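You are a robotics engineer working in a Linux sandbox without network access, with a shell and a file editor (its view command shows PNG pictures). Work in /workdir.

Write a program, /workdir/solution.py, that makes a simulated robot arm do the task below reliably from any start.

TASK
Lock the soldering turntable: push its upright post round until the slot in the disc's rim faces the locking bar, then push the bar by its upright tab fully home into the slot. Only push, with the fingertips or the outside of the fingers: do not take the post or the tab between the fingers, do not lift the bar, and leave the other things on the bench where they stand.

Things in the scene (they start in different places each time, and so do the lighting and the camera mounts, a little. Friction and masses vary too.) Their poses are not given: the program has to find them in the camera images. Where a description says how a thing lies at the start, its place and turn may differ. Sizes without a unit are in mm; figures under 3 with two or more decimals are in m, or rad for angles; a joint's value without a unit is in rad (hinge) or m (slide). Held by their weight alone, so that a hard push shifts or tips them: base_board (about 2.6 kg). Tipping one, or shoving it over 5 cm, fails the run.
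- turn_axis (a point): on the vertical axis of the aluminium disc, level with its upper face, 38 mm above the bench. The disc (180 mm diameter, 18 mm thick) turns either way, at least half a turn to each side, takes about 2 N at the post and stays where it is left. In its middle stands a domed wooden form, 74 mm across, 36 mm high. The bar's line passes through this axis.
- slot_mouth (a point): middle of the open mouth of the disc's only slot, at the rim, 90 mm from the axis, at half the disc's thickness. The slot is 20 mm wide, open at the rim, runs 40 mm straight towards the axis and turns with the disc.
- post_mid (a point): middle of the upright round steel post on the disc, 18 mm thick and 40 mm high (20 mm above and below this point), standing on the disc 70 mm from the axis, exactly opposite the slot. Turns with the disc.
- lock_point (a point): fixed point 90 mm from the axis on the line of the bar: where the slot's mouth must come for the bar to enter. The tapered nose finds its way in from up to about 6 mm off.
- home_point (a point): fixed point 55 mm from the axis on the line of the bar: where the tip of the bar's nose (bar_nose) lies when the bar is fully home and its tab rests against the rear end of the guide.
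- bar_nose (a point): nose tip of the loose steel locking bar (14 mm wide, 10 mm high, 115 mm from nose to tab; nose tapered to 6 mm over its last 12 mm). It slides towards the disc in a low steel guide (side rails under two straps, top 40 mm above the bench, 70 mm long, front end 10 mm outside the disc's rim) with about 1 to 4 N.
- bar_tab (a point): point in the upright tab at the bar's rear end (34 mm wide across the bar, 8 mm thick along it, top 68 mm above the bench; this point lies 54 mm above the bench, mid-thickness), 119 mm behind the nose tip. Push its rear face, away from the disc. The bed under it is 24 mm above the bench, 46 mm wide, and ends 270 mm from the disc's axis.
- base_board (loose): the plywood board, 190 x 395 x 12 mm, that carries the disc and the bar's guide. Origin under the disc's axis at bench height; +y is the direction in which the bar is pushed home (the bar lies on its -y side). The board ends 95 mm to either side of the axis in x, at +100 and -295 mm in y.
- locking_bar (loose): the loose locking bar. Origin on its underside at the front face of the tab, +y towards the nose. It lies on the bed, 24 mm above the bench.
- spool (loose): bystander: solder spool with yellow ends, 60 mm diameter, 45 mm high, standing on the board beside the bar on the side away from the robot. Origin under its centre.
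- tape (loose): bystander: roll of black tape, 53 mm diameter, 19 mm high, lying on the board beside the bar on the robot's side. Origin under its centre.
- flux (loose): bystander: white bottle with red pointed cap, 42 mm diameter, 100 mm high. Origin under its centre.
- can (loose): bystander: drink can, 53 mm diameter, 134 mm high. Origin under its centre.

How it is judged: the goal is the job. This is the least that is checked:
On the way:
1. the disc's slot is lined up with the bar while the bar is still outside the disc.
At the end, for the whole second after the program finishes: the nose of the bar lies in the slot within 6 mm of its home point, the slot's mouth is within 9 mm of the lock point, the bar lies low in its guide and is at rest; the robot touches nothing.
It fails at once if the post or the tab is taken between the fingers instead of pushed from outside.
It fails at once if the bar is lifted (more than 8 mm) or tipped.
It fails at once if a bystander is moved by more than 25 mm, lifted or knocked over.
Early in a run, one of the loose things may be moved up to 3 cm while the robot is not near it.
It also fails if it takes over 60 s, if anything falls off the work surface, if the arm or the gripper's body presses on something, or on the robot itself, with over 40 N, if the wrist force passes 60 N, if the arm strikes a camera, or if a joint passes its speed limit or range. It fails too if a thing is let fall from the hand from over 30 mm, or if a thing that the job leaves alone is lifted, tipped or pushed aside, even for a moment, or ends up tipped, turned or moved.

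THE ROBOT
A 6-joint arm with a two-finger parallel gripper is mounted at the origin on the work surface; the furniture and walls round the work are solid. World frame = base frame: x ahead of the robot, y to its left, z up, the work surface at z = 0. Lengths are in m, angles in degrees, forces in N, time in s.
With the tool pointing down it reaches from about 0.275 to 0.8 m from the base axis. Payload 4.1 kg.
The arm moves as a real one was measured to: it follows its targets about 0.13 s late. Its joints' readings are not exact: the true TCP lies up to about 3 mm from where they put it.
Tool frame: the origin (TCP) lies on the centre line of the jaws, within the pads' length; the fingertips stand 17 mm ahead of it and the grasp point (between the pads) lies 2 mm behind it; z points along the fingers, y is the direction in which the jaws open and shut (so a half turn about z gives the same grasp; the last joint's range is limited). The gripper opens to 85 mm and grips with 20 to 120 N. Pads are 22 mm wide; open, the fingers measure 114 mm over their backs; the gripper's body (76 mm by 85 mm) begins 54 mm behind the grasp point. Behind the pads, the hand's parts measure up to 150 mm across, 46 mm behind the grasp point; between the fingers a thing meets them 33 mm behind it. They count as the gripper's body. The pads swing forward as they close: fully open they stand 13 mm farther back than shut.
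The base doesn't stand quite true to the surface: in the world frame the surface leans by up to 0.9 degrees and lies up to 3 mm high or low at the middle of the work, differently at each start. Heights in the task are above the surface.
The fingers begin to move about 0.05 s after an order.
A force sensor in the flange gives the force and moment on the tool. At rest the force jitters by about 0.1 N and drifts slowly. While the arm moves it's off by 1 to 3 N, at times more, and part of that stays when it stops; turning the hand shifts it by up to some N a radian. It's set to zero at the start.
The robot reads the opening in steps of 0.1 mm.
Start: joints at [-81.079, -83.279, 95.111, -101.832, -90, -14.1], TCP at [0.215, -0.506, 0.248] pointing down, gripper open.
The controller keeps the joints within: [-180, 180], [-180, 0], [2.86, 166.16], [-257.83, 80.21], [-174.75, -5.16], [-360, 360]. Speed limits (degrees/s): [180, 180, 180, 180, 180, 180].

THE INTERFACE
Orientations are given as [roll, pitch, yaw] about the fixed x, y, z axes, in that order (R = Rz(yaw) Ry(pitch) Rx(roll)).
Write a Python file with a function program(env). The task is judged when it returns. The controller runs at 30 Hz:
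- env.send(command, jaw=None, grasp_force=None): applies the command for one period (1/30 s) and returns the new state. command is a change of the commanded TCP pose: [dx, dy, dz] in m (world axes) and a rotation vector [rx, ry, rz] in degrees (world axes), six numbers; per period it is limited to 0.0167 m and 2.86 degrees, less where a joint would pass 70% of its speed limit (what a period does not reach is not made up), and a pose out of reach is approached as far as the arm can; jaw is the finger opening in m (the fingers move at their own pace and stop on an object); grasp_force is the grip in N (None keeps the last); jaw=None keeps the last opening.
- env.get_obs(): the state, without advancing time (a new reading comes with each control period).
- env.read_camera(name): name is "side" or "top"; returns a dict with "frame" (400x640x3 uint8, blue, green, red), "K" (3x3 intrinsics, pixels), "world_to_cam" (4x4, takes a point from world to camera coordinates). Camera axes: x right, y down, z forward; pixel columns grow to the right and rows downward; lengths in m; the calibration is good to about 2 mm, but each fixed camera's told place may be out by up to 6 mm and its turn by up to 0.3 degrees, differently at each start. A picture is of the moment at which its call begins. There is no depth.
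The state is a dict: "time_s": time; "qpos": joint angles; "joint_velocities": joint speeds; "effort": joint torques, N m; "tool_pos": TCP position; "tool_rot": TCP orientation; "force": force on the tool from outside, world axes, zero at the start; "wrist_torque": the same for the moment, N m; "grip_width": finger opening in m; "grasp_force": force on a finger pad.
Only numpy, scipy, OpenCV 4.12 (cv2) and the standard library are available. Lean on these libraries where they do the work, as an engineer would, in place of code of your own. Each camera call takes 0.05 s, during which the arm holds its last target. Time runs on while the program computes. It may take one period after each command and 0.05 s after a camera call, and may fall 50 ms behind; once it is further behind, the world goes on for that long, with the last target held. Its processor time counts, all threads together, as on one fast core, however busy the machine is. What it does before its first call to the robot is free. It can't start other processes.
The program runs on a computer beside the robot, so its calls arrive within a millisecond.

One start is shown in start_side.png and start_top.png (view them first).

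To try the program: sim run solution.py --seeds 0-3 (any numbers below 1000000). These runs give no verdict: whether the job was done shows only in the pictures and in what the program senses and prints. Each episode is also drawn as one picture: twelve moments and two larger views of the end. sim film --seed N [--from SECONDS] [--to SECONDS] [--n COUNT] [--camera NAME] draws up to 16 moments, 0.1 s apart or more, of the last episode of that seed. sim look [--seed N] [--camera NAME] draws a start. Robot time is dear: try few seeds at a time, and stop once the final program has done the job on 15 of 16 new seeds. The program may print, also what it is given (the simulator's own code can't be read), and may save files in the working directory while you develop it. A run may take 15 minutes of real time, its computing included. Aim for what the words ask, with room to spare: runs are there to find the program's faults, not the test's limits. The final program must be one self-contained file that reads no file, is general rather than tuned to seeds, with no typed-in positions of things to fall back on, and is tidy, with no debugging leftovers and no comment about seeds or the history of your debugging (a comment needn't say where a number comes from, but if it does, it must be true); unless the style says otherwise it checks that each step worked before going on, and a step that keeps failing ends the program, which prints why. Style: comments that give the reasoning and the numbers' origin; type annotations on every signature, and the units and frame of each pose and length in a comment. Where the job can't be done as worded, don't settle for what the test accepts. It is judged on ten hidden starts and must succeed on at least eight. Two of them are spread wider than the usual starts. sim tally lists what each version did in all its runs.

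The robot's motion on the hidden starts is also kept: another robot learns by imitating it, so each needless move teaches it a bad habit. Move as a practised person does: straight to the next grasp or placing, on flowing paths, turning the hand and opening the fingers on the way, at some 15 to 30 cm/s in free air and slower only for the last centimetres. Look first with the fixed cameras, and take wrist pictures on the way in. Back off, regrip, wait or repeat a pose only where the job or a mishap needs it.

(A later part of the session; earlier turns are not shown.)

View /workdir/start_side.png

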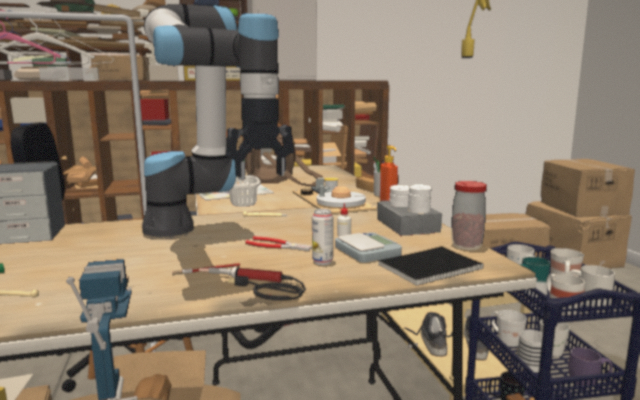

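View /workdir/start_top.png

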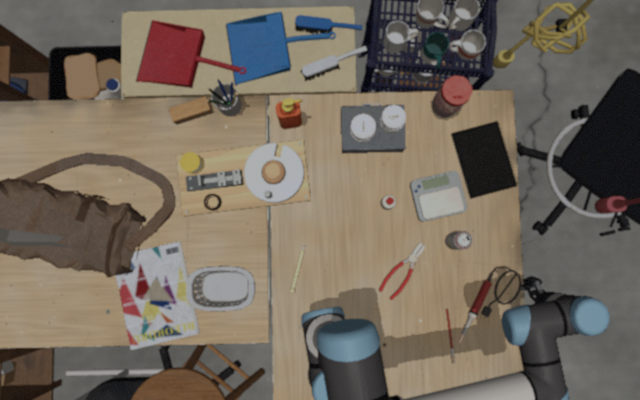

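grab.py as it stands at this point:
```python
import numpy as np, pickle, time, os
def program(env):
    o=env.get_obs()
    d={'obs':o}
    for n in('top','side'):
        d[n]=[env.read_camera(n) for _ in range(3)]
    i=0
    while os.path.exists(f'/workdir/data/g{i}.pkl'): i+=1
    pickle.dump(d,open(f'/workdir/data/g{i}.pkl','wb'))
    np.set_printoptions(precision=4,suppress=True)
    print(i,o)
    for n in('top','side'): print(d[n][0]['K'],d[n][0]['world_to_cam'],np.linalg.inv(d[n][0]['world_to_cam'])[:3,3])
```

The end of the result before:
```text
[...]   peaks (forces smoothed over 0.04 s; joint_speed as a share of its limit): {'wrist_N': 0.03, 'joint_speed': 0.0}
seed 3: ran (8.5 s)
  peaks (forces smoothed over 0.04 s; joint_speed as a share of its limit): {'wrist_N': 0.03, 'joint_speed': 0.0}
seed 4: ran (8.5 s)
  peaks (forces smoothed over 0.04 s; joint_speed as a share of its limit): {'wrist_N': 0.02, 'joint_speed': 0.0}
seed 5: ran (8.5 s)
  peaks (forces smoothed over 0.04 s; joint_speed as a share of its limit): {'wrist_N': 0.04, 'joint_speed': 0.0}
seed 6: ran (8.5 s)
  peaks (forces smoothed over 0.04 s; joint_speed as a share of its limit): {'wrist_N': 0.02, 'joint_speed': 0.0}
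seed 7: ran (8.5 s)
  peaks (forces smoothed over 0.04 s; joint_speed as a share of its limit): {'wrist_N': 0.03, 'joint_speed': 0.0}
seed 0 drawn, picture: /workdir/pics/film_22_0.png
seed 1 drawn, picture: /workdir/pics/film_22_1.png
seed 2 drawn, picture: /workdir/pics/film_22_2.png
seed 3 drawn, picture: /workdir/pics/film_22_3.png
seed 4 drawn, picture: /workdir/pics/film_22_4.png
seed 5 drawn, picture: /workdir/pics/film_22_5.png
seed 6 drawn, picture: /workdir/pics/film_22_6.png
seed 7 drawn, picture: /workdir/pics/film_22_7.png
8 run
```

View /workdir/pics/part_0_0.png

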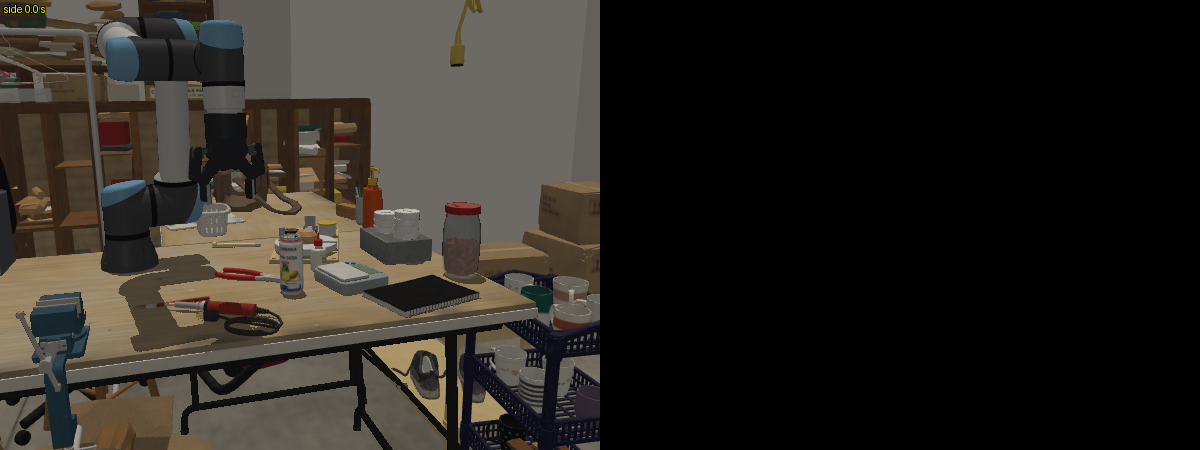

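```bash
cd /workdir; cat > solution.py <<'E'
"""Lock the soldering turntable by pushing with the back of one shut finger.

The hand comes down behind the post, walks it round until the slot faces the bar, hops over
the disc and pushes the tab until it feels the guide. Only the top camera is used: the side
camera sees the disc edge-on and mostly behind other things.

The camera may misplace the whole board by a centimetre, but the slot has to be right to 6 mm.
So the slot is always measured against the bar in the same camera, and pictures taken while
the post is being pushed tell how far the robot's coordinates lie from the camera's.

Units: m, rad, s, N. Frames:
  world  the robot's base frame, z up, bench at z = 0
  seen   the world frame as the top camera reports it (world = seen + offset)
  board  origin under the disc's axis, +y the way the bar is pushed home
A pose is [x, y, z, yaw] in the world frame: the middle of the shut fingertips, pointing down,
and the direction of the tool's x axis (the jaws shut at right angles to it).
"""
from __future__ import annotations

from dataclasses import dataclass, replace
from typing import Any, Callable

import cv2
import numpy as np
from scipy.interpolate import BSpline
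from scipy.ndimage import gaussian_filter1d, uniform_filter1d
from scipy.optimize import least_squares
from scipy.spatial.transform import Rotation

Array = np.ndarray

# The turntable, from the task's description (m; board frame, heights above the bench).
DISC_RADIUS = 0.090
DISC_MID_Z = 0.029          # an outline seen at a slant is centred at half the thickness
DOME_RADIUS = 0.037
DOME_FOOT_Z = 0.038
SLOT_WIDTH = 0.020
POST_ORBIT = 0.070
POST_RADIUS = 0.009
POST_TOP_Z = 0.078
BED_HALF_WIDTH = 0.023
BED_FRONT_Y = -0.100
BED_REAR_Y = -0.270
BED_Z = 0.024
TAB_TOP_Z = 0.068
TAB_HOME_Y = -0.178         # the tab's rear face with the bar home: 55 + 119 + 4 mm
LOCKED = np.pi / 2          # the post's bearing, board frame, when the slot faces the bar


class Failure(Exception):
    """A step that cannot be completed; the message says why."""


def unit(angle: float | Array) -> Array:
    """Unit vector(s) in the plane at a bearing (rad)."""
    return np.stack([np.cos(angle), np.sin(angle)], axis=-1)


def wrap(angle: float, period: float = 2 * np.pi) -> float:
    """The angle (rad) brought within half a period of zero."""
    return (angle + period / 2) % period - period / 2


# ------------------------------------------------------------------------------- seeing


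@dataclass(frozen=True)
class Board:
    """Where the board lies, in the seen frame."""
    centre: Array           # xy of the disc's axis, m
    yaw: float              # bearing of the board's x axis, rad

    def place(self, points: Array) -> Array:
        """Board-frame xy (m, any leading shape) to seen xy (m)."""
        return self.centre + points @ unit(self.yaw + np.array([0, np.pi / 2]))


class View:
    """One picture from the top camera, to be sampled on level planes."""

    def __init__(self, shot: dict[str, Array]) -> None:
        blue, green, red = cv2.split(shot["frame"].astype(np.float32))
        self.grey = (blue + green + red) / 3
        # Wood is yellow and metal is not, in light and shadow alike; 10 tames black pixels.
        self.yellow = ((red + green) / 2 - blue) / (self.grey + 10)
        self.projection = shot["K"] @ shot["world_to_cam"][:3]

    def sample(self, image: Array, points: Array, z: float | Array) -> Array:
        """The image's values at seen xy (m, shape rows x columns x 2) at height z (m)."""
        p = self.projection
        pixel = points @ p[:, :2].T + np.multiply.outer(z, p[:, 2]) + p[:, 3]
        uv = (pixel[..., :2] / pixel[..., 2:]).astype(np.float32)
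        return cv2.remap(image, uv, None, cv2.INTER_LINEAR, borderMode=cv2.BORDER_REPLICATE)


def grid(xs: Array, ys: Array) -> Array:
    """All (x, y) pairs, x along the columns and y down the rows."""
    return np.stack(np.meshgrid(xs, ys), axis=-1)


def board_template(cell: float) -> tuple[Array, Array]:
    """The wood/metal edges of disc and bed, and the board-frame xy (m) of the first cell."""
    points = grid(np.arange(-0.11, 0.11, cell), np.arange(-0.29, 0.11, cell))
    x, y = points[..., 0], points[..., 1]
    r = np.hypot(x, y)
    metal = (r > DOME_RADIUS) & (r < DISC_RADIUS)
    metal |= (abs(x) < BED_HALF_WIDTH) & (y > BED_REAR_Y) & (y < BED_FRONT_Y)
    wood = 1 - metal.astype(np.float32)
    # Keeping only the edges lets a part hidden by the arm count neither for nor against.
    return wood - cv2.GaussianBlur(wood, (0, 0), 0.012 / cell), points[0, 0]


def search_board(view: View, around: Array, reach: float, yaws: Array, cell: float) -> Board:
    """The best template match within reach (m) of a seen xy (m), on cells of a size (m)."""
    template, corner = board_template(cell)
    steps = int(reach / cell)
    rows, columns = np.array(template.shape) + 2 * steps
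    window = corner + cell * (grid(np.arange(columns), np.arange(rows)) - steps)
    best_score, best = -np.inf, Board(around, 0.0)
    for yaw in yaws:
        guess = Board(around, float(yaw))
        # Clipped at the yellowness of wood so that the spool and the red things do not dominate.
        patch = np.clip(view.sample(view.yellow, guess.place(window), DISC_MID_Z), 0, 0.4)
        _, score, _, at = cv2.minMaxLoc(cv2.matchTemplate(patch, template, cv2.TM_CCOEFF))
        if score > best_score:
            best_score = score
            best = replace(guess, centre=guess.place(cell * (np.array(at) - steps)))
    return best


def board_outline() -> tuple[Array, Array, Array]:
    """Points on the metal's outline: board xy (m), height (m), unit normal towards the wood."""
    rim = unit(np.linspace(0, 2 * np.pi, 72, endpoint=False))
    dome = rim[::3]
    ys = np.linspace(BED_REAR_Y + 0.008, BED_FRONT_Y - 0.008, 24)
    sides = np.repeat([[1.0, 0.0], [-1.0, 0.0]], len(ys), axis=0)
    bed = sides * BED_HALF_WIDTH + np.outer(np.tile(ys, 2), [0, 1])
    heights = np.repeat([DISC_MID_Z, DOME_FOOT_Z, BED_Z], [len(rim), len(dome), len(bed)])
    return (np.vstack([rim * DISC_RADIUS, dome * DOME_RADIUS, bed]), heights,
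            np.vstack([rim, -dome, sides]))


def fit_board(view: View, board: Board) -> Board | None:
    """Refine a rough place on the outline's edges; None if too little of it is in sight."""
    points, heights, normals = board_outline()
    on_bed = heights == BED_Z
    part = np.unique(heights, return_inverse=True)[1]
    step = 0.0005
    along = np.arange(-0.009, 0.009, step)
    rays = points[:, None] + along[:, None] * normals[:, None]
    # How an edge shifts along its normal with x, y and yaw, and with a swelling of each part,
    # which takes up the blur's bias towards the brighter side.
    lever = points[:, 0] * normals[:, 1] - points[:, 1] * normals[:, 0]
    model = np.column_stack([normals, lever, np.eye(3)[part]])
    for _ in range(2):
        profile = view.sample(view.yellow, board.place(rays), heights[:, None])
        slope = gaussian_filter1d(np.minimum(profile, 0.6), 0.002 / step, order=1, mode="nearest")
        found = slope.max(axis=1) / step > 12       # yellowness per m; a real edge has 25 to 60
        if found[on_bed].sum() < 14 or found[~on_bed].sum() < 30:
            return None
        shift, rows = along[slope.argmax(axis=1)][found], model[found]
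        fit = least_squares(lambda q: rows @ q - shift, np.zeros(6), lambda q: rows.copy(),
                            loss="soft_l1", f_scale=0.0005, max_nfev=15)
        board = Board(board.place(fit.x[:2]), board.yaw + fit.x[2])
    return board if np.sum(abs(fit.fun) < 0.0015) >= 50 else None


def track_board(view: View, board: Board) -> Board | None:
    """Find the board again, allowing for its having been moved by up to 4 cm and 12 degrees."""
    yaws = board.yaw + np.radians(np.arange(-12, 13, 3))
    return fit_board(view, search_board(view, board.centre, 0.04, yaws, 0.004))


def find_board(view: View) -> Board | None:
    """Find the board, at any turn, anywhere in the arm's reach ahead of the base."""
    middle_of_reach = np.array([(0.275 + 0.8) / 2, 0.0])
    yaws = np.radians(np.arange(0, 360, 10))
    return track_board(view, search_board(view, middle_of_reach, 0.45, yaws, 0.008))


def find_post(view: View, board: Board) -> float | None:
    """The post's bearing (rad, board frame), from the slot opposite; None if that is hidden."""
    radii = np.linspace(0.058, 0.082, 9)
    bearings = np.radians(np.arange(360.0))
    ring = view.sample(view.yellow, board.place(radii[:, None, None] * unit(bearings)), DISC_MID_Z)
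    # The slot, some 16 degrees wide here, is where the board shows through the disc.
    slot = bearings[uniform_filter1d(np.clip(ring, 0, 0.4).mean(axis=0), 15, mode="wrap").argmax()]
    step = 0.0005
    across = np.arange(-0.02, 0.02, step)
    frame = unit(slot + np.array([np.pi / 2, 0]))
    cuts = view.sample(view.yellow, board.place(grid(across, radii) @ frame), DISC_MID_Z)
    slope = gaussian_filter1d(cuts, 0.002 / step, order=1, mode="nearest") / step
    first, second = across[slope.argmax(axis=1)], across[slope.argmin(axis=1)]
    # A cut counts only if it shows both walls at the right distance, so none is half hidden.
    whole = (np.minimum(slope.max(axis=1), -slope.min(axis=1)) > 12) \
        & (abs(second - first - (SLOT_WIDTH - 0.002)) < 0.004)
    if whole.sum() < 4:
        return None
    return wrap(slot + np.pi + np.mean(((first + second) / 2 / radii)[whole]))


def find_tab(view: View, board: Board) -> float | None:
    """Board y (m) of the tab's rear face; None if it is not in sight."""
    step = 0.001
    ys = np.arange(BED_REAR_Y - 0.02, TAB_HOME_Y + 0.003, step)
    points = board.place(grid(np.linspace(-0.012, 0.012, 9), ys))
    grey, yellow = (view.sample(image, points, TAB_TOP_Z) for image in (view.grey, view.yellow))
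    # Behind the guide only the tab is bright metal right across: bar and screws are narrower.
    steel = (grey * np.clip(1 - yellow / 0.5, 0, 1)).min(axis=1)
    peak = int(steel.argmax())
    if steel[peak] < 1.3 * np.median(steel):
        return None
    rear = max(peak - 12, 0)
    return float(ys[rear + np.gradient(steel)[rear:peak + 1].argmax()])
E
cat > t.py <<'E'
import pickle,numpy as np,cv2,time,glob
cv2.setNumThreads(1)
from solution import *
tiles=[]
for i in range(len(glob.glob('data/g*.pkl'))):
    d=pickle.load(open(f'data/g{i}.pkl','rb'))
    for c in d['top'][:2]:
        t=time.process_time(); v=View(c); b=find_board(v); t1=time.process_time(); b=track_board(v,b); t2=time.process_time()
        p=find_post(v,b); tb=find_tab(v,b);t3=time.process_time()
        print(i,np.round(b.centre*1000,1),round(np.degrees(b.yaw),2),p and round(np.degrees(wrap(LOCKED-p)),2),tb and round(tb*1000),np.round([t1-t,t2-t1,t3-t2],3))
    g=grid(np.arange(-.3,.11,.0008),np.arange(-.11,.11,.0008))[...,::-1]
    im=v.sample(c['frame'],b.place(g),0.038)
    def px(q,z):
        w=np.r_[b.place(np.array(q)),z]; C=np.linalg.inv(c['world_to_cam'])[:3,3]
        w=C+(w-C)*(0.038-C[2])/(z-C[2]); l=unit(b.yaw+np.array([0,np.pi/2]))@(w[:2]-b.centre)
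        return int(round((l[1]+.3)/.0008)),int(round((l[0]+.11)/.0008))
    cv2.circle(im,px([0,0],.038),112,(0,0,255));cv2.circle(im,px(unit(p)*.07,.078),11,(0,0,255))
    cv2.line(im,px([0,0],.038),px(-unit(p)*.1,.038),(255,0,0));cv2.line(im,px([0,0],.038),px([0,-.29],.038),(0,255,0))
    cv2.line(im,px([-.03,tb],.068),px([.03,tb],.068),(0,0,255))
    tiles.append(im)
tiles+= [tiles[0]*0]*(-len(tiles)%3)
cv2.imwrite('o.png',np.vstack([np.hstack(tiles[i:i+3]) for i in range(0,len(tiles),3)]))
E
OMP_NUM_THREADS=1 python3 t.py
```

View /workdir/o.png

```text
0 [493.3 -48. ] 160.34 97.91 -234 [0.112 0.02  0.002]
0 [493.3 -48.1] 160.34 97.95 -235 [0.094 0.018 0.001]
1 [518.7 114.1] 187.39 -129.87 -227 [0.094 0.018 0.001]
1 [518.7 114.1] 187.39 -129.87 -227 [0.09  0.019 0.001]
2 [532.4 142. ] 176.92 -72.96 -235 [0.093 0.02  0.001]
2 [532.4 142. ] 176.94 -72.89 -235 [0.092 0.02  0.001]
3 [543.7  28.5] 162.75 154.14 -245 [0.096 0.019 0.001]
3 [543.7  28.6] 162.77 154.16 -245 [0.092 0.018 0.001]
4 [495.4   6.7] 162.18 152.05 -227 [0.099 0.019 0.001]
4 [495.5   6.7] 162.21 152.1 -227 [0.098 0.02  0.001]
5 [530.9  37.2] 168.08 -62.11 -237 [0.095 0.018 0.001]
5 [531.   37.1] 168.1 -62.09 -236 [0.097 0.018 0.001]
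6 [507.8  61.2] 170.94 51.45 -232 [0.094 0.019 0.001]
6 [507.7  61.2] 170.91 51.56 -232 [0.089 0.02  0.001]
7 [556.4 114.3] 166.79 -127.01 -248 [0.093 0.018 0.001]
7 [556.3 114.3] 166.76 -127.09 -248 [0.093 0.02  0.001]
8 [534.3 105.9] 182.78 82.87 -238 [0.103 0.02  0.001]
8 [534.3 105.9] 182.78 82.94 -238 [0.092 0.019 0.001]
9 [511.8  80.9] 182.23 123.41 -227 [0.099 0.019 0.002]
9 [511.8  80.8] 182.26 123.43 -228 [0.097 0.021 0.001]
10 [481.4 -39.9] 164.32 176.96 -230 [0.098 0.021 0.001]
10 [481.5 -39.9] 164.34 176.94 -230 [0.094 0.021 0.002]
11 [508.9  22.9] 161.13 -86.7 -246 [0.096 0.02  0.002]
11 [508.8  23. ] 161.14 -86.77 -246 [0.094 0.02  0.001]
12 [528.5 170.9] 165.07 -139.95 -230 [0.101 0.021 0.001]
12 [528.5 171. ] 165.07 -140.03 -229 [0.099 0.02  0.001]
13 [551.5 161.6] 167.6 -68.42 -232 [0.097 0.02  0.001]
13 [551.5 161.6] 167.58 -68.36 -232 [0.096 0.022 0.001]
```

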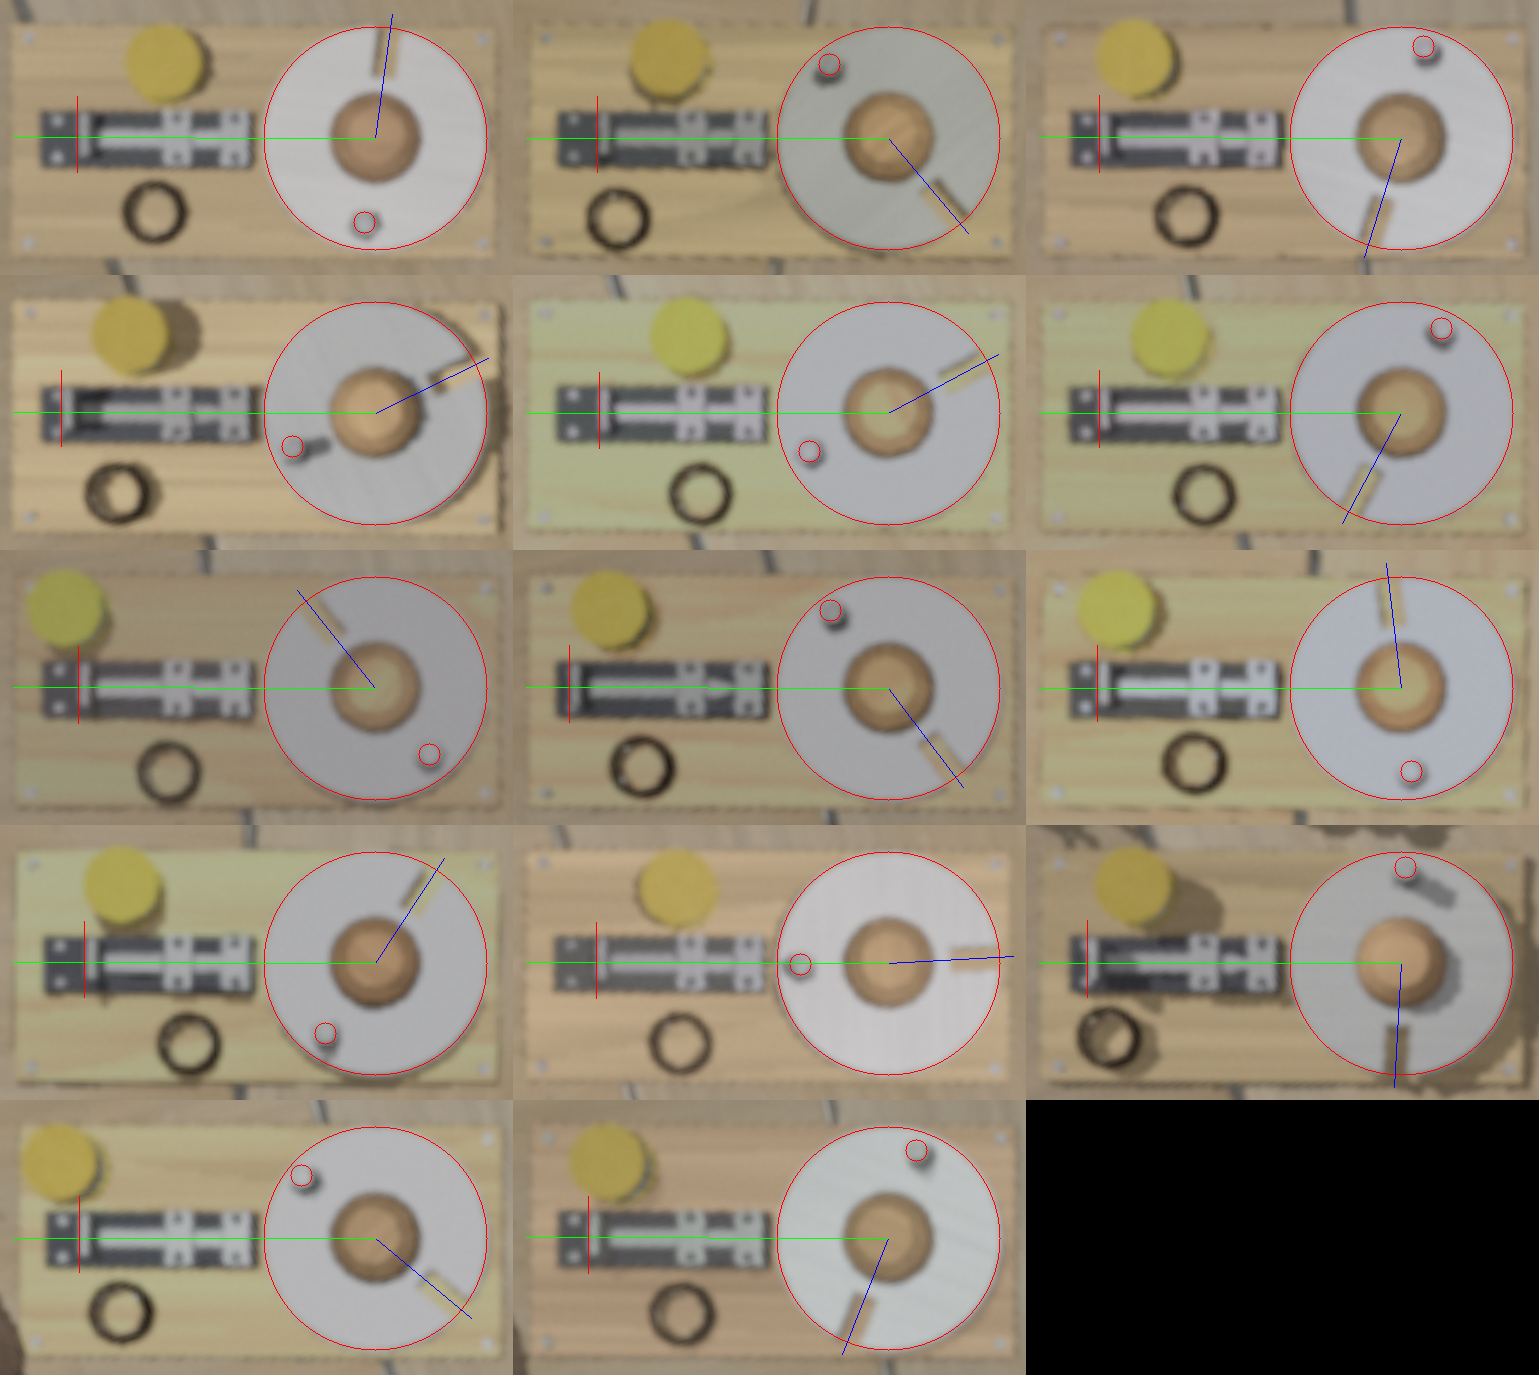

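```bash
cd /workdir; cp solution.py part1.py; cat > part2.py <<'E'


# ------------------------------------------------------------------------------- moving

PERIOD = 1 / 30             # s
TIP_AHEAD = 0.017           # m from the TCP to the shut fingertips
FREE_SPEED = 0.28           # m/s
DESCENT_SPEED = 0.12        # m/s, beside the post or the tab
PUSH_SPEED = 0.08           # m/s
TOUCH_SPEED = 0.04          # m/s, on meeting the post or the tab
CREEP_SPEED = 0.012         # m/s; the arm runs on for 0.13 s after a stop, so by 1.6 mm
ACCELERATION = 0.6          # m/s^2
TURN_RATE = np.radians(75)  # rad/s; the controller allows 86 degrees/s
BUMP_FORCE = 9.0            # N; above the bar's 4 N of friction plus the sensor's 3 N of error


@dataclass(frozen=True)
class Waypoint:
    """A control point of a path."""
    xy: Array               # world, m
    z: float                # height of the fingertips, m
    yaw: float              # rad, not wrapped
    speed: float            # m/s, the most allowed here
    look: Callable[[], bool] | None = None      # called in passing; False ends the move


def spline(route: list[Waypoint]) -> BSpline:
    """A smooth curve of [pose, speed], from the first waypoint at 0 to the last at its index."""
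    points = np.array([[*w.xy, w.z, w.yaw, w.speed] for w in route])
    points = np.pad(points, ((1, 1), (0, 0)), mode="reflect", reflect_type="odd")
    return BSpline(np.arange(-3, len(route) + 3), points, 3)


def timetable(curve: BSpline, end: int) -> Array:
    """The curve's parameter at each control period, within the speed and acceleration limits."""
    s = np.linspace(0, end, 20 * end + 1)
    points = curve(s)
    # A turn of the hand counts as the travel it gives a point at the post's radius.
    moves = np.diff(points[:, :4], axis=0) * [1, 1, 1, POST_ORBIT]
    lengths = np.linalg.norm(moves, axis=1) + 1e-9
    headings = moves / lengths[:, None]
    bend = np.linalg.norm(np.gradient(headings, axis=0), axis=1) / lengths
    limit = np.minimum.reduce([
        points[1:, 4] / (np.linalg.norm(headings[:, :3], axis=1) + 1e-9),
        TURN_RATE * POST_ORBIT / (abs(headings[:, 3]) + 1e-9),
        np.sqrt(ACCELERATION / (bend + 1e-9))])
    squared = np.concatenate([[0], np.clip(limit[:-1], CREEP_SPEED / 2, 1) ** 2, [0]])
    # v^2 may change by no more than 2 a per metre, going forwards and going backwards.
    gain = 2 * ACCELERATION * np.concatenate([[0], np.cumsum(lengths)])
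    squared = np.minimum.accumulate(squared - gain) + gain
    squared = np.minimum.accumulate((squared + gain)[::-1])[::-1] - gain
    speed = np.sqrt(np.maximum(squared, 0))
    times = np.concatenate([[0], np.cumsum(2 * lengths / (speed[:-1] + speed[1:] + 1e-6))])
    return np.interp(np.arange(PERIOD, times[-1] + PERIOD, PERIOD), times, s)


class Arm:
    """The arm, kept pointing down with the fingers shut."""

    def __init__(self, env: Any) -> None:
        self.env = env
        self.state = env.get_obs()
        self.target = self.pose()       # the commanded pose
        self.forces = [self.state["force"]]

    def pose(self) -> Array:
        """The pose as the joints report it."""
        rotation = Rotation.from_euler("xyz", self.state["tool_rot"], degrees=True)
        tip = self.state["tool_pos"] + rotation.apply([0, 0, TIP_AHEAD])
        return np.append(tip, np.radians(self.state["tool_rot"][2]))

    def step(self, target: Array) -> None:
        """Command a pose for one period."""
        change = target - self.target
        # Kept inside the controller's limits, so that self.target stays what it was sent.
        change /= max(1, np.linalg.norm(change[:3]) / 0.016, abs(change[3]) / np.radians(2.8))
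        self.state = self.env.send([*change[:3], 0, 0, np.degrees(change[3])], jaw=0.0)
        self.target = self.target + change
        self.forces.append(self.state["force"])

    def force_rise(self) -> Array:
        """The force (N, world) above that of half a second ago, free of the sensor's drift."""
        return self.forces[-1] - np.median(self.forces[-20:][:10], axis=0)

    def bumped(self) -> bool:
        """Whether the hand has met something that does not give way."""
        return bool(np.linalg.norm(self.force_rise()) > BUMP_FORCE)

    def follow(self, plan: Callable[[], list[Waypoint]],
               stop: Callable[[], bool] | None = None) -> bool:
        """Run along a route, planning it anew after each look. False if it was cut short."""
        route = plan()
        curve = spline(route)
        looks = [(index, w.look) for index, w in enumerate(route) if w.look]
        lag = np.zeros(4)       # from the newest plan to the pose sent; fades, so there is no jump
        for s in timetable(curve, len(route) - 1):
            lag *= 0.8
            self.step(curve(s)[:4] + lag)
            if stop and stop():
                return False
            if looks and s >= looks[0][0]:
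                if not looks.pop(0)[1]():
                    return False
                curve = spline(plan())
                lag = self.target - curve(s)[:4]
        while np.linalg.norm(lag[:3]) > 0.0002:
            lag *= 0.6
            self.step(curve(len(route) - 1)[:4] + lag)
        return True

    def nearest_yaw(self, bearing: float, sweep: float = 0.0) -> float:
        """The yaw (rad) along a bearing, either way round, that is the least turn from here.

        The last joint stands at the base joint's angle minus the yaw and ends at 360 degrees;
        yaws within 300, also after a further sweep (rad), leave the base joint 60.
        """
        yaws = wrap(bearing, np.pi) + np.pi * np.arange(-2, 3)
        yaws = yaws[np.maximum(abs(yaws), abs(yaws + sweep)) < np.radians(300)]
        return float(yaws[abs(yaws - self.target[3]).argmin()])


# ------------------------------------------------------------------------------ the job

FINGER_BACK = 0.010         # m from the centre line to the pushing face of a shut finger
# Fingertip heights, m. The bench's lean and height and the joints' error add up to 9 mm.
POST_PUSH_Z = 0.054         # 16 mm over the disc, 24 mm down the post
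TAB_PUSH_Z = 0.044          # 20 mm over the bed, 24 mm down the tab
CLEAR_Z = 0.095             # 17 mm over the post, the tallest thing on the board
HOP_Z = 0.115
SIGHT_ERROR = 0.006         # m, standard deviation assumed for the offset before any contact
ALIGNED = 0.004 / DISC_RADIUS   # rad; the nose finds its way in from 6 mm, 2 are kept in hand
HOME_FORCE = 4.0            # N over the sliding friction when the tab meets the guide
ATTEMPTS = 5


class Job:
    """What is known about the turntable, and the steps that lock it."""

    def __init__(self, env: Any) -> None:
        self.env = env
        self.arm = Arm(env)
        self.offset = np.zeros(2)                   # world xy minus seen xy, m
        self.covariance = np.eye(2) * SIGHT_ERROR ** 2
        self.board, self.post, self.tab = self.survey()
        self.slot_seen = True                       # whether the latest picture showed the slot

    def survey(self) -> tuple[Board, float, float]:
        """The board, the post's bearing (rad) and the tab's y (m), both in the board frame."""
        for _ in range(ATTEMPTS):
            view = View(self.env.read_camera("top"))
            board = find_board(view)
            if board is not None:
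                post, tab = find_post(view, board), find_tab(view, board)
                if post is not None and tab is not None:
                    return board, post, tab
        raise Failure("the top camera does not show the turntable with its slot and its tab")

    def look(self) -> View:
        """Take a picture and bring the board and the post up to date, as far as it shows them."""
        view = View(self.env.read_camera("top"))
        self.board = track_board(view, self.board) or self.board
        post = find_post(view, self.board)
        self.slot_seen = post is not None
        if post is not None:
            self.post += wrap(post - self.post)
        return view

    def aligned(self) -> bool:
        """Whether the latest picture showed the slot facing the bar."""
        return self.slot_seen and abs(wrap(LOCKED - self.post)) < ALIGNED

    def world(self, point: Array) -> Array:
        """Board xy (m) to world xy (m)."""
        return self.board.place(point) + self.offset

    def learn_offset(self, sense: float) -> None:
        """Kalman update of the offset, with the finger against the post (sense: +1 or -1).

        The post's middle then lies a known way ahead of the fingers. That gives the offset
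        along the push, and the push changes direction as the disc turns.
        """
        pose = self.arm.pose()
        tangent = sense * unit(self.board.yaw + self.post + np.pi / 2)
        normal = unit(pose[3] + np.pi / 2)
        normal *= np.sign(normal @ tangent)
        gap = normal @ (self.world(POST_ORBIT * unit(self.post)) - pose[:2])
        # The joints' error changes as the hand turns, so older pictures count for less.
        self.covariance += np.eye(2) * 0.0007 ** 2
        gain = self.covariance @ normal / (normal @ self.covariance @ normal + 0.0006 ** 2)
        self.offset += gain * (FINGER_BACK + POST_RADIUS - gap)
        self.covariance -= np.outer(gain, normal @ self.covariance)

    def doubt(self, direction: Array) -> float:
        """How far (m) the offset may be out along a world direction: 2.5 standard deviations."""
        return 2.5 * float(np.sqrt(direction @ self.covariance @ direction))

    def rise(self, start: Array, away: Array) -> list[Waypoint]:
        """From a pose beside the post or tab to above it, easing off by a world vector (m)."""
        xy, z, yaw = start[:2], start[2], start[3]
        return [Waypoint(xy, z, yaw, DESCENT_SPEED),
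                Waypoint(xy + away, z + 0.012, yaw, DESCENT_SPEED),
                Waypoint(xy + away, max(CLEAR_Z, z + 0.024), yaw, FREE_SPEED)]

    def cross(self, start: Waypoint, goal: Waypoint) -> list[Waypoint]:
        """The waypoints after a start that lead over the board and down to a goal."""
        distance = float(np.linalg.norm(goal.xy - start.xy))
        route = []
        for share in (0.1, 0.45, 0.8, 0.98):
            # From a high start, glide down at 1 in 2 only at the end: past the can and bottle.
            z = HOP_Z + np.clip(start.z - HOP_Z, 0, 0.5 * distance * (1 - share))
            route.append(Waypoint(start.xy + share * (goal.xy - start.xy), z,
                                  start.yaw + share * (goal.yaw - start.yaw), FREE_SPEED))
        return route + [replace(goal, z=CLEAR_Z, speed=1.5 * DESCENT_SPEED),
                        replace(goal, z=goal.z + 0.015, speed=DESCENT_SPEED), goal]

    def turn_disc(self, start: Array, away: Array | None) -> Array:
        pass
E
echo
```

```bash
cd /workdir; python3 - <<'E'
s=open('part2.py').read()
s=s[:s.index('    def learn_offset')]
s=s.replace("""        self.slot_seen = True                       # whether the latest picture showed the slot
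""","""        self.slot_seen = True                       # whether the latest picture showed the slot
        self.pushing = np.zeros(2)                  # world direction of the latest push
""")
s+='''    def learn_offset(self, pose: Array) -> None:
        """Kalman update of the offset from a pose in which the finger lay against the post.

        The post's middle is then a known way ahead of the fingers. That gives the offset
        along the push, and the push changes direction as the disc turns.
        """
        normal = unit(pose[3] + np.pi / 2)
        to_post = self.world(POST_ORBIT * unit(self.post)) - pose[:2]
        normal *= np.sign(normal @ to_post)
        # The joints' error changes as the hand turns, so older pictures count for less.
        self.covariance += np.eye(2) * 0.0007 ** 2
        gain = self.covariance @ normal / (normal @ self.covariance @ normal + 0.0006 ** 2)
        self.offset += gain * (FINGER_BACK + POST_RADIUS - normal @ to_post)
        self.covariance -= np.outer(gain, normal @ self.covariance)

    def doubt(self, direction: Array) -> float:
        """How far (m) the offset may be out along a world direction: 2.5 standard deviations."""
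        return 2.5 * float(np.sqrt(direction @ self.covariance @ direction))

    def lift_off(self) -> list[Waypoint]:
        """From the present pose to above the post's height, easing off what was being pushed."""
        xy, (z, yaw) = self.arm.target[:2], self.arm.target[2:]
        if z > CLEAR_Z:
            return [Waypoint(xy, z, yaw, FREE_SPEED)]
        back = xy - 0.005 * self.pushing
        return [Waypoint(xy, z, yaw, DESCENT_SPEED),
                Waypoint(back, z + 0.012, yaw, 1.5 * DESCENT_SPEED),
                Waypoint(back, max(CLEAR_Z, z + 0.024), yaw, FREE_SPEED)]

    def turn_disc(self) -> bool:
        """Walk the post round the short way until the slot faces the bar. False on a bump."""
        first = self.post
        last = first + wrap(LOCKED - first)
        sense, total = np.sign(last - first), abs(last - first)
        # The hand comes down this far round (rad) behind the post, so as not to land on it.
        run_up = (self.doubt(unit(self.board.yaw + first + np.pi / 2)) + 0.004) / POST_ORBIT
        count = max(int((total + run_up) / np.radians(6)), 3)
        # The tool's x axis stays on a radius, so the finger's back stays square to the push.
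        entry = self.board.yaw + first - sense * run_up
        half_turns = self.arm.nearest_yaw(entry, sense * (total + run_up)) - entry
        # One picture while the push runs along the bar, or as early as it can; two near the end.
        early = min(np.pi / 2, total - np.radians(20))
        to_go = [a for a in np.radians([28, 10]) if a < early - np.radians(12)] + [early]
        watched = {count - round(count * a / (total + run_up)) for a in to_go if a > 0.1}
        departure = self.lift_off()

        def look_ahead() -> bool:
            nonlocal first
            self.look()
            first = self.post
            return True

        def watch_post() -> bool:
            before = self.post
            self.look()
            if self.slot_seen and sense * (self.post - before) > np.radians(2):
                self.learn_offset(self.arm.pose())
            return True

        def plan() -> list[Waypoint]:
            arc = []
            for i, bearing in enumerate(np.linspace(first - sense * run_up, last, count + 1)):
                ahead = sense * unit(bearing + np.pi / 2)
                xy = self.world(POST_ORBIT * unit(bearing) - (FINGER_BACK + POST_RADIUS) * ahead)
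                speed = FINISH_SPEED if abs(last - bearing) < np.radians(10) else PUSH_SPEED
                arc.append(Waypoint(xy, POST_PUSH_Z, self.board.yaw + bearing + half_turns, speed,
                                    watch_post if i in watched else None))
            way_in = cross(departure[-1], arc[0])
            # The board may be moved early on: look with it still in full view, and from close by.
            for i in (2, 3):
                way_in[i] = replace(way_in[i], look=look_ahead)
            return departure + way_in + arc[1:]

        done = self.arm.follow(plan, self.arm.bumped)
        self.pushing = sense * unit(self.board.yaw + self.post + np.pi / 2)
        return done

    def push_bar(self, after_turn: bool) -> str:
        """Push the tab to the guide. Returns "home", "misaligned" or "blocked"."""
        departure, parting = self.lift_off(), self.arm.target
        forward = unit(self.board.yaw + np.pi / 2)
        yaw = self.arm.nearest_yaw(self.board.yaw)
        margin = self.doubt(forward) + 0.002
        refused = False

        def check_slot() -> bool:
            nonlocal refused
            tab = find_tab(self.look(), self.board)
            if tab is not None:
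                self.tab = tab
            if self.slot_seen and after_turn:
                self.learn_offset(parting)
            refused = not self.aligned()
            return not refused

        def at(y: float, speed: float) -> Waypoint:
            return Waypoint(self.world(np.array([0, y - FINGER_BACK])), TAB_PUSH_Z, yaw, speed)

        def plan() -> list[Waypoint]:
            behind, creep = min(self.tab, TAB_HOME_Y - margin) - margin - 0.010, TAB_HOME_Y - margin
            stroke = [at(y, PUSH_SPEED) for y in np.linspace(behind, creep - 0.004, 6)]
            stroke += [at(y, CREEP_SPEED) for y in np.linspace(creep, TAB_HOME_Y + margin + 0.003, 4)]
            route = departure + cross(departure[-1], stroke[0]) + stroke[1:]
            # The slot is checked as the finger leaves the post, before the arm hides the disc.
            route[1] = replace(route[1], look=check_slot)
            return route

        def short_of_home() -> float:
            return float(forward @ (at(TAB_HOME_Y, 0).xy - self.arm.pose()[:2]))

        def stopped() -> bool:
            near = self.arm.pose()[2] < TAB_TOP_Z and short_of_home() < margin
            return self.arm.bumped() or (near and -forward @ self.arm.force_rise() > HOME_FORCE)

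        finished = self.arm.follow(plan, stopped)
        if refused:
            return "misaligned"
        self.pushing = forward
        print("finished", finished, "short", short_of_home(), margin)
        low = self.arm.pose()[2] < TAB_PUSH_Z + 0.005
        return "home" if low and short_of_home() < margin + 0.002 else "blocked"

    def stand_clear(self) -> None:
        """After a mishap, move to where the arm hides nothing and look at everything anew."""
        departure = self.lift_off()
        # The forearm lies to the right of the hand, so right of the disc the view is free.
        top = replace(departure[-1], z=0.2)
        aside = replace(top, xy=self.board.centre + [0, -0.18])
        self.arm.follow(lambda: departure + [top, aside])
        for _ in range(6):      # 0.2 s, for the arm to catch up
            self.arm.step(self.arm.target)
        self.board, self.post, self.tab = self.survey()
        self.slot_seen = True

    def run(self) -> None:
        """Turn and lock, going over a step again only if its check fails."""
        trouble = ""
        for _ in range(ATTEMPTS):
            needs_turn = not self.aligned()
            outcome = "bumped" if needs_turn and not self.turn_disc() else self.push_bar(needs_turn)
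            if outcome == "home":
                departure = self.lift_off()
                self.arm.follow(lambda: departure)
                return
            trouble = outcome
            print("trouble", outcome)
            if outcome != "misaligned" or not self.slot_seen:
                self.stand_clear()
        raise Failure(trouble)


def program(env: Any) -> None:
    """Lock the turntable, or say why it could not be done."""
    cv2.setNumThreads(1)
    try:
        Job(env).run()
        print("Locked: the slot faces the bar and the bar is home.")
    except Failure as why:
        print(f"Stopped: {why}.")
'''
s=s.replace('TOUCH_SPEED = 0.04          # m/s, on meeting the post or the tab','FINISH_SPEED = 0.04         # m/s, at the end of the turn, so that the disc does not coast')
s=s.replace('''class Job:''','''def cross(start: Waypoint, goal: Waypoint) -> list[Waypoint]:
    """The waypoints after a start that lead over the board and straight down to a goal."""
    distance = float(np.linalg.norm(goal.xy - start.xy))
    route = []
    for share in (0.1, 0.4, 0.75, 0.97):
        # From a high start, glide down at 1 in 2 only at the end, past the can and the bottle.
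        z = HOP_Z + np.clip(start.z - HOP_Z, 0, 0.5 * distance * (1 - share))
        route.append(Waypoint(start.xy + share * (goal.xy - start.xy), z,
                              start.yaw + share * (goal.yaw - start.yaw), FREE_SPEED))
    return route + [replace(goal, z=CLEAR_Z, speed=1.5 * DESCENT_SPEED),
                    replace(goal, z=goal.z + 0.015, speed=DESCENT_SPEED), goal]


class Job:''')
open('solution.py','w').write(open('part1.py').read()+s)
E
cat > mkdev.py <<'E'
import sys
s=open('solution.py').read()
s+='''

import pickle, os
_prog=program
class Proxy:
    def __init__(s,env): s.env=env; s.log=[]; s.shots=[]
    def get_obs(s): return s.env.get_obs()
    def send(s,c,jaw=None,grasp_force=None):
        o=s.env.send(c,jaw=jaw,grasp_force=grasp_force); s.log.append((list(c),o)); return o
    def read_camera(s,n):
        c=s.env.read_camera(n); s.shots.append((len(s.log),c)); return c
_look=Job.look; _learn=Job.learn_offset
def look(s):
    v=_look(s); print(' look t=%.2f'%s.arm.state['time_s'],np.round(s.board.centre*1000,1),'yaw %.2f togo %.2f'%(np.degrees(s.board.yaw),np.degrees(wrap(LOCKED-s.post))),s.slot_seen,'z %.3f'%s.arm.pose()[2]); return v
def learn(s,p):
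    _learn(s,p); print('    offset',np.round(s.offset*1000,1),np.round(np.sqrt(np.diag(s.covariance))*1000,1))
Job.look=look; Job.learn_offset=learn
#EXTRA
def program(env):
    p=Proxy(env); o0=env.get_obs()
    try: _prog(p)
    finally:
        t=env.get_obs()['time_s']; print('T',t)
        i=0
        while os.path.exists(f'/workdir/data/r{i}.pkl'): i+=1
        for _ in range(6): p.send([0]*6)
        p.read_camera('top'); p.read_camera('side')
        pickle.dump((o0,p.log,p.shots),open(f'/workdir/data/r{i}.pkl','wb')); print('saved',i)
'''
if len(sys.argv)>1: s=s.replace('#EXTRA',open(sys.argv[1]).read())
open('dev.py','w').write(s)
E
cat > plot.py <<'E'
import pickle,sys,numpy as np,cv2
i=int(sys.argv[1]); o0,log,shots=pickle.load(open(f'data/r{i}.pkl','rb'))
t=np.array([o['time_s'] for c,o in log]); P=np.array([o['tool_pos'] for c,o in log]); F=np.array([o['force'] for c,o in log])
C=o0['tool_pos']+np.cumsum([c[:3] for c,o in log],0)
v=np.linalg.norm(np.gradient(P,t,axis=0),axis=1); vc=np.linalg.norm([c[:3] for c,o in log],axis=1)*30
def pl(ys,lo,hi,name):
    im=np.full((220,1600,3),255,np.uint8)
    X=lambda a:(a/t[-1]*1590).astype(int)
    for s in range(int(t[-1])+1): cv2.line(im,(int(s/t[-1]*1590),0),(int(s/t[-1]*1590),220),(220,220,220))
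    z=int(220-(0-lo)/(hi-lo)*220); cv2.line(im,(0,z),(1600,z),(200,200,200))
    for y,c in zip(ys,[(0,0,255),(0,160,0),(255,0,0)]): cv2.polylines(im,[np.c_[X(t),(220-(y-lo)/(hi-lo)*220).astype(int)]],False,c)
    cv2.putText(im,f'{name} {lo}..{hi}',(5,15),0,.5,(0,0,0)); im[-1]=0; return im
tiles=[cv2.resize(c['frame'][60:310,130:450],(400,312),interpolation=cv2.INTER_CUBIC) for k,c in shots]
tiles+=[tiles[0]*0]*(-len(tiles)%4)
cv2.imwrite('o.png',np.vstack([pl([v,vc],0,.35,'speed'),pl([P[:,2]-.017],0,.25,'z'),pl(F.T,-15,15,'F')]+[np.hstack(tiles[i:i+4]) for i in range(0,len(tiles),4)]))
print('final cmd-pos mm',(C-P)[-1]*1000,'dt max',np.diff(t).max())
E
python3 mkdev.py; sim run dev.py --seeds 0-0; python3 plot.py 0
```

View /workdir/o.png

```text
seed 0: stopped at 5.43 s: the program stopped with an error, or used up its computing time (5.43 s)
  peaks (forces smoothed over 0.04 s; joint_speed as a share of its limit): {'wrist_N': 4.14, 'joint_speed': 0.41}
  printed:
    Traceback (most recent call last):
      File "/workdir/dev.py", line 583, in program
        try: _prog(p)
             ~~~~~^^^
      File "/workdir/dev.py", line 559, in program
        Job(env).run()
        ~~~~~~~~~~~~^^
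      File "/workdir/dev.py", line 543, in run
        outcome = "bumped" if needs_turn and not self.turn_disc() else self.push_bar(needs_turn)
                                                                       ~~~~~~~~~~~~~^^^^^^^^^^^^
      File "/workdir/dev.py", line 518, in push_bar
        finished = self.arm.follow(plan, stopped)
      File "/workdir/dev.py", line 313, in follow
        if stop and stop():
                    ~~~~^^
      File "/workdir/dev.py", line 516, in stopped
        return self.arm.bumped() or (near and -forward @ self.arm.force_rise() > HOME_FORCE)
                                              ~~~~~~~~~^~~~~~~~~~~~~~~~~~~~~~~
    ValueError: matmul: Input operand 1 has a mismatch in its core dimension 0, with gufunc signature (n?,k),(k,m?)->(n?,m?) (size 3 is different from 2)
     look t=1.82 [493.3 -48. ] yaw 160.34 togo 97.98 True z 0.191
     look t=2.33 [493.2 -48.1] yaw 160.32 togo 97.85 True z 0.143
     look t=3.58 [493.1 -47.9] yaw 160.28 togo 79.08 True z 0.054
        offset [0.7 3.2] [5.9 1.3]
     look t=4.43 [493.3 -48. ] yaw 160.35 togo 27.89 True z 0.054
        offset [-5.2  4.5] [1.2 0.8]
     look t=4.68 [493.2 -48.2] yaw 160.34 togo 15.56 True z 0.054
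        offset [-5.7  4.6] [1. 1.]
    T 5.1333
    saved 0
seed 0 drawn, picture: /workdir/pics/film_23_0.png
1 run
final cmd-pos mm [ 0.26381716 -0.27291311  0.26981004] dt max 0.08340000000000014
```

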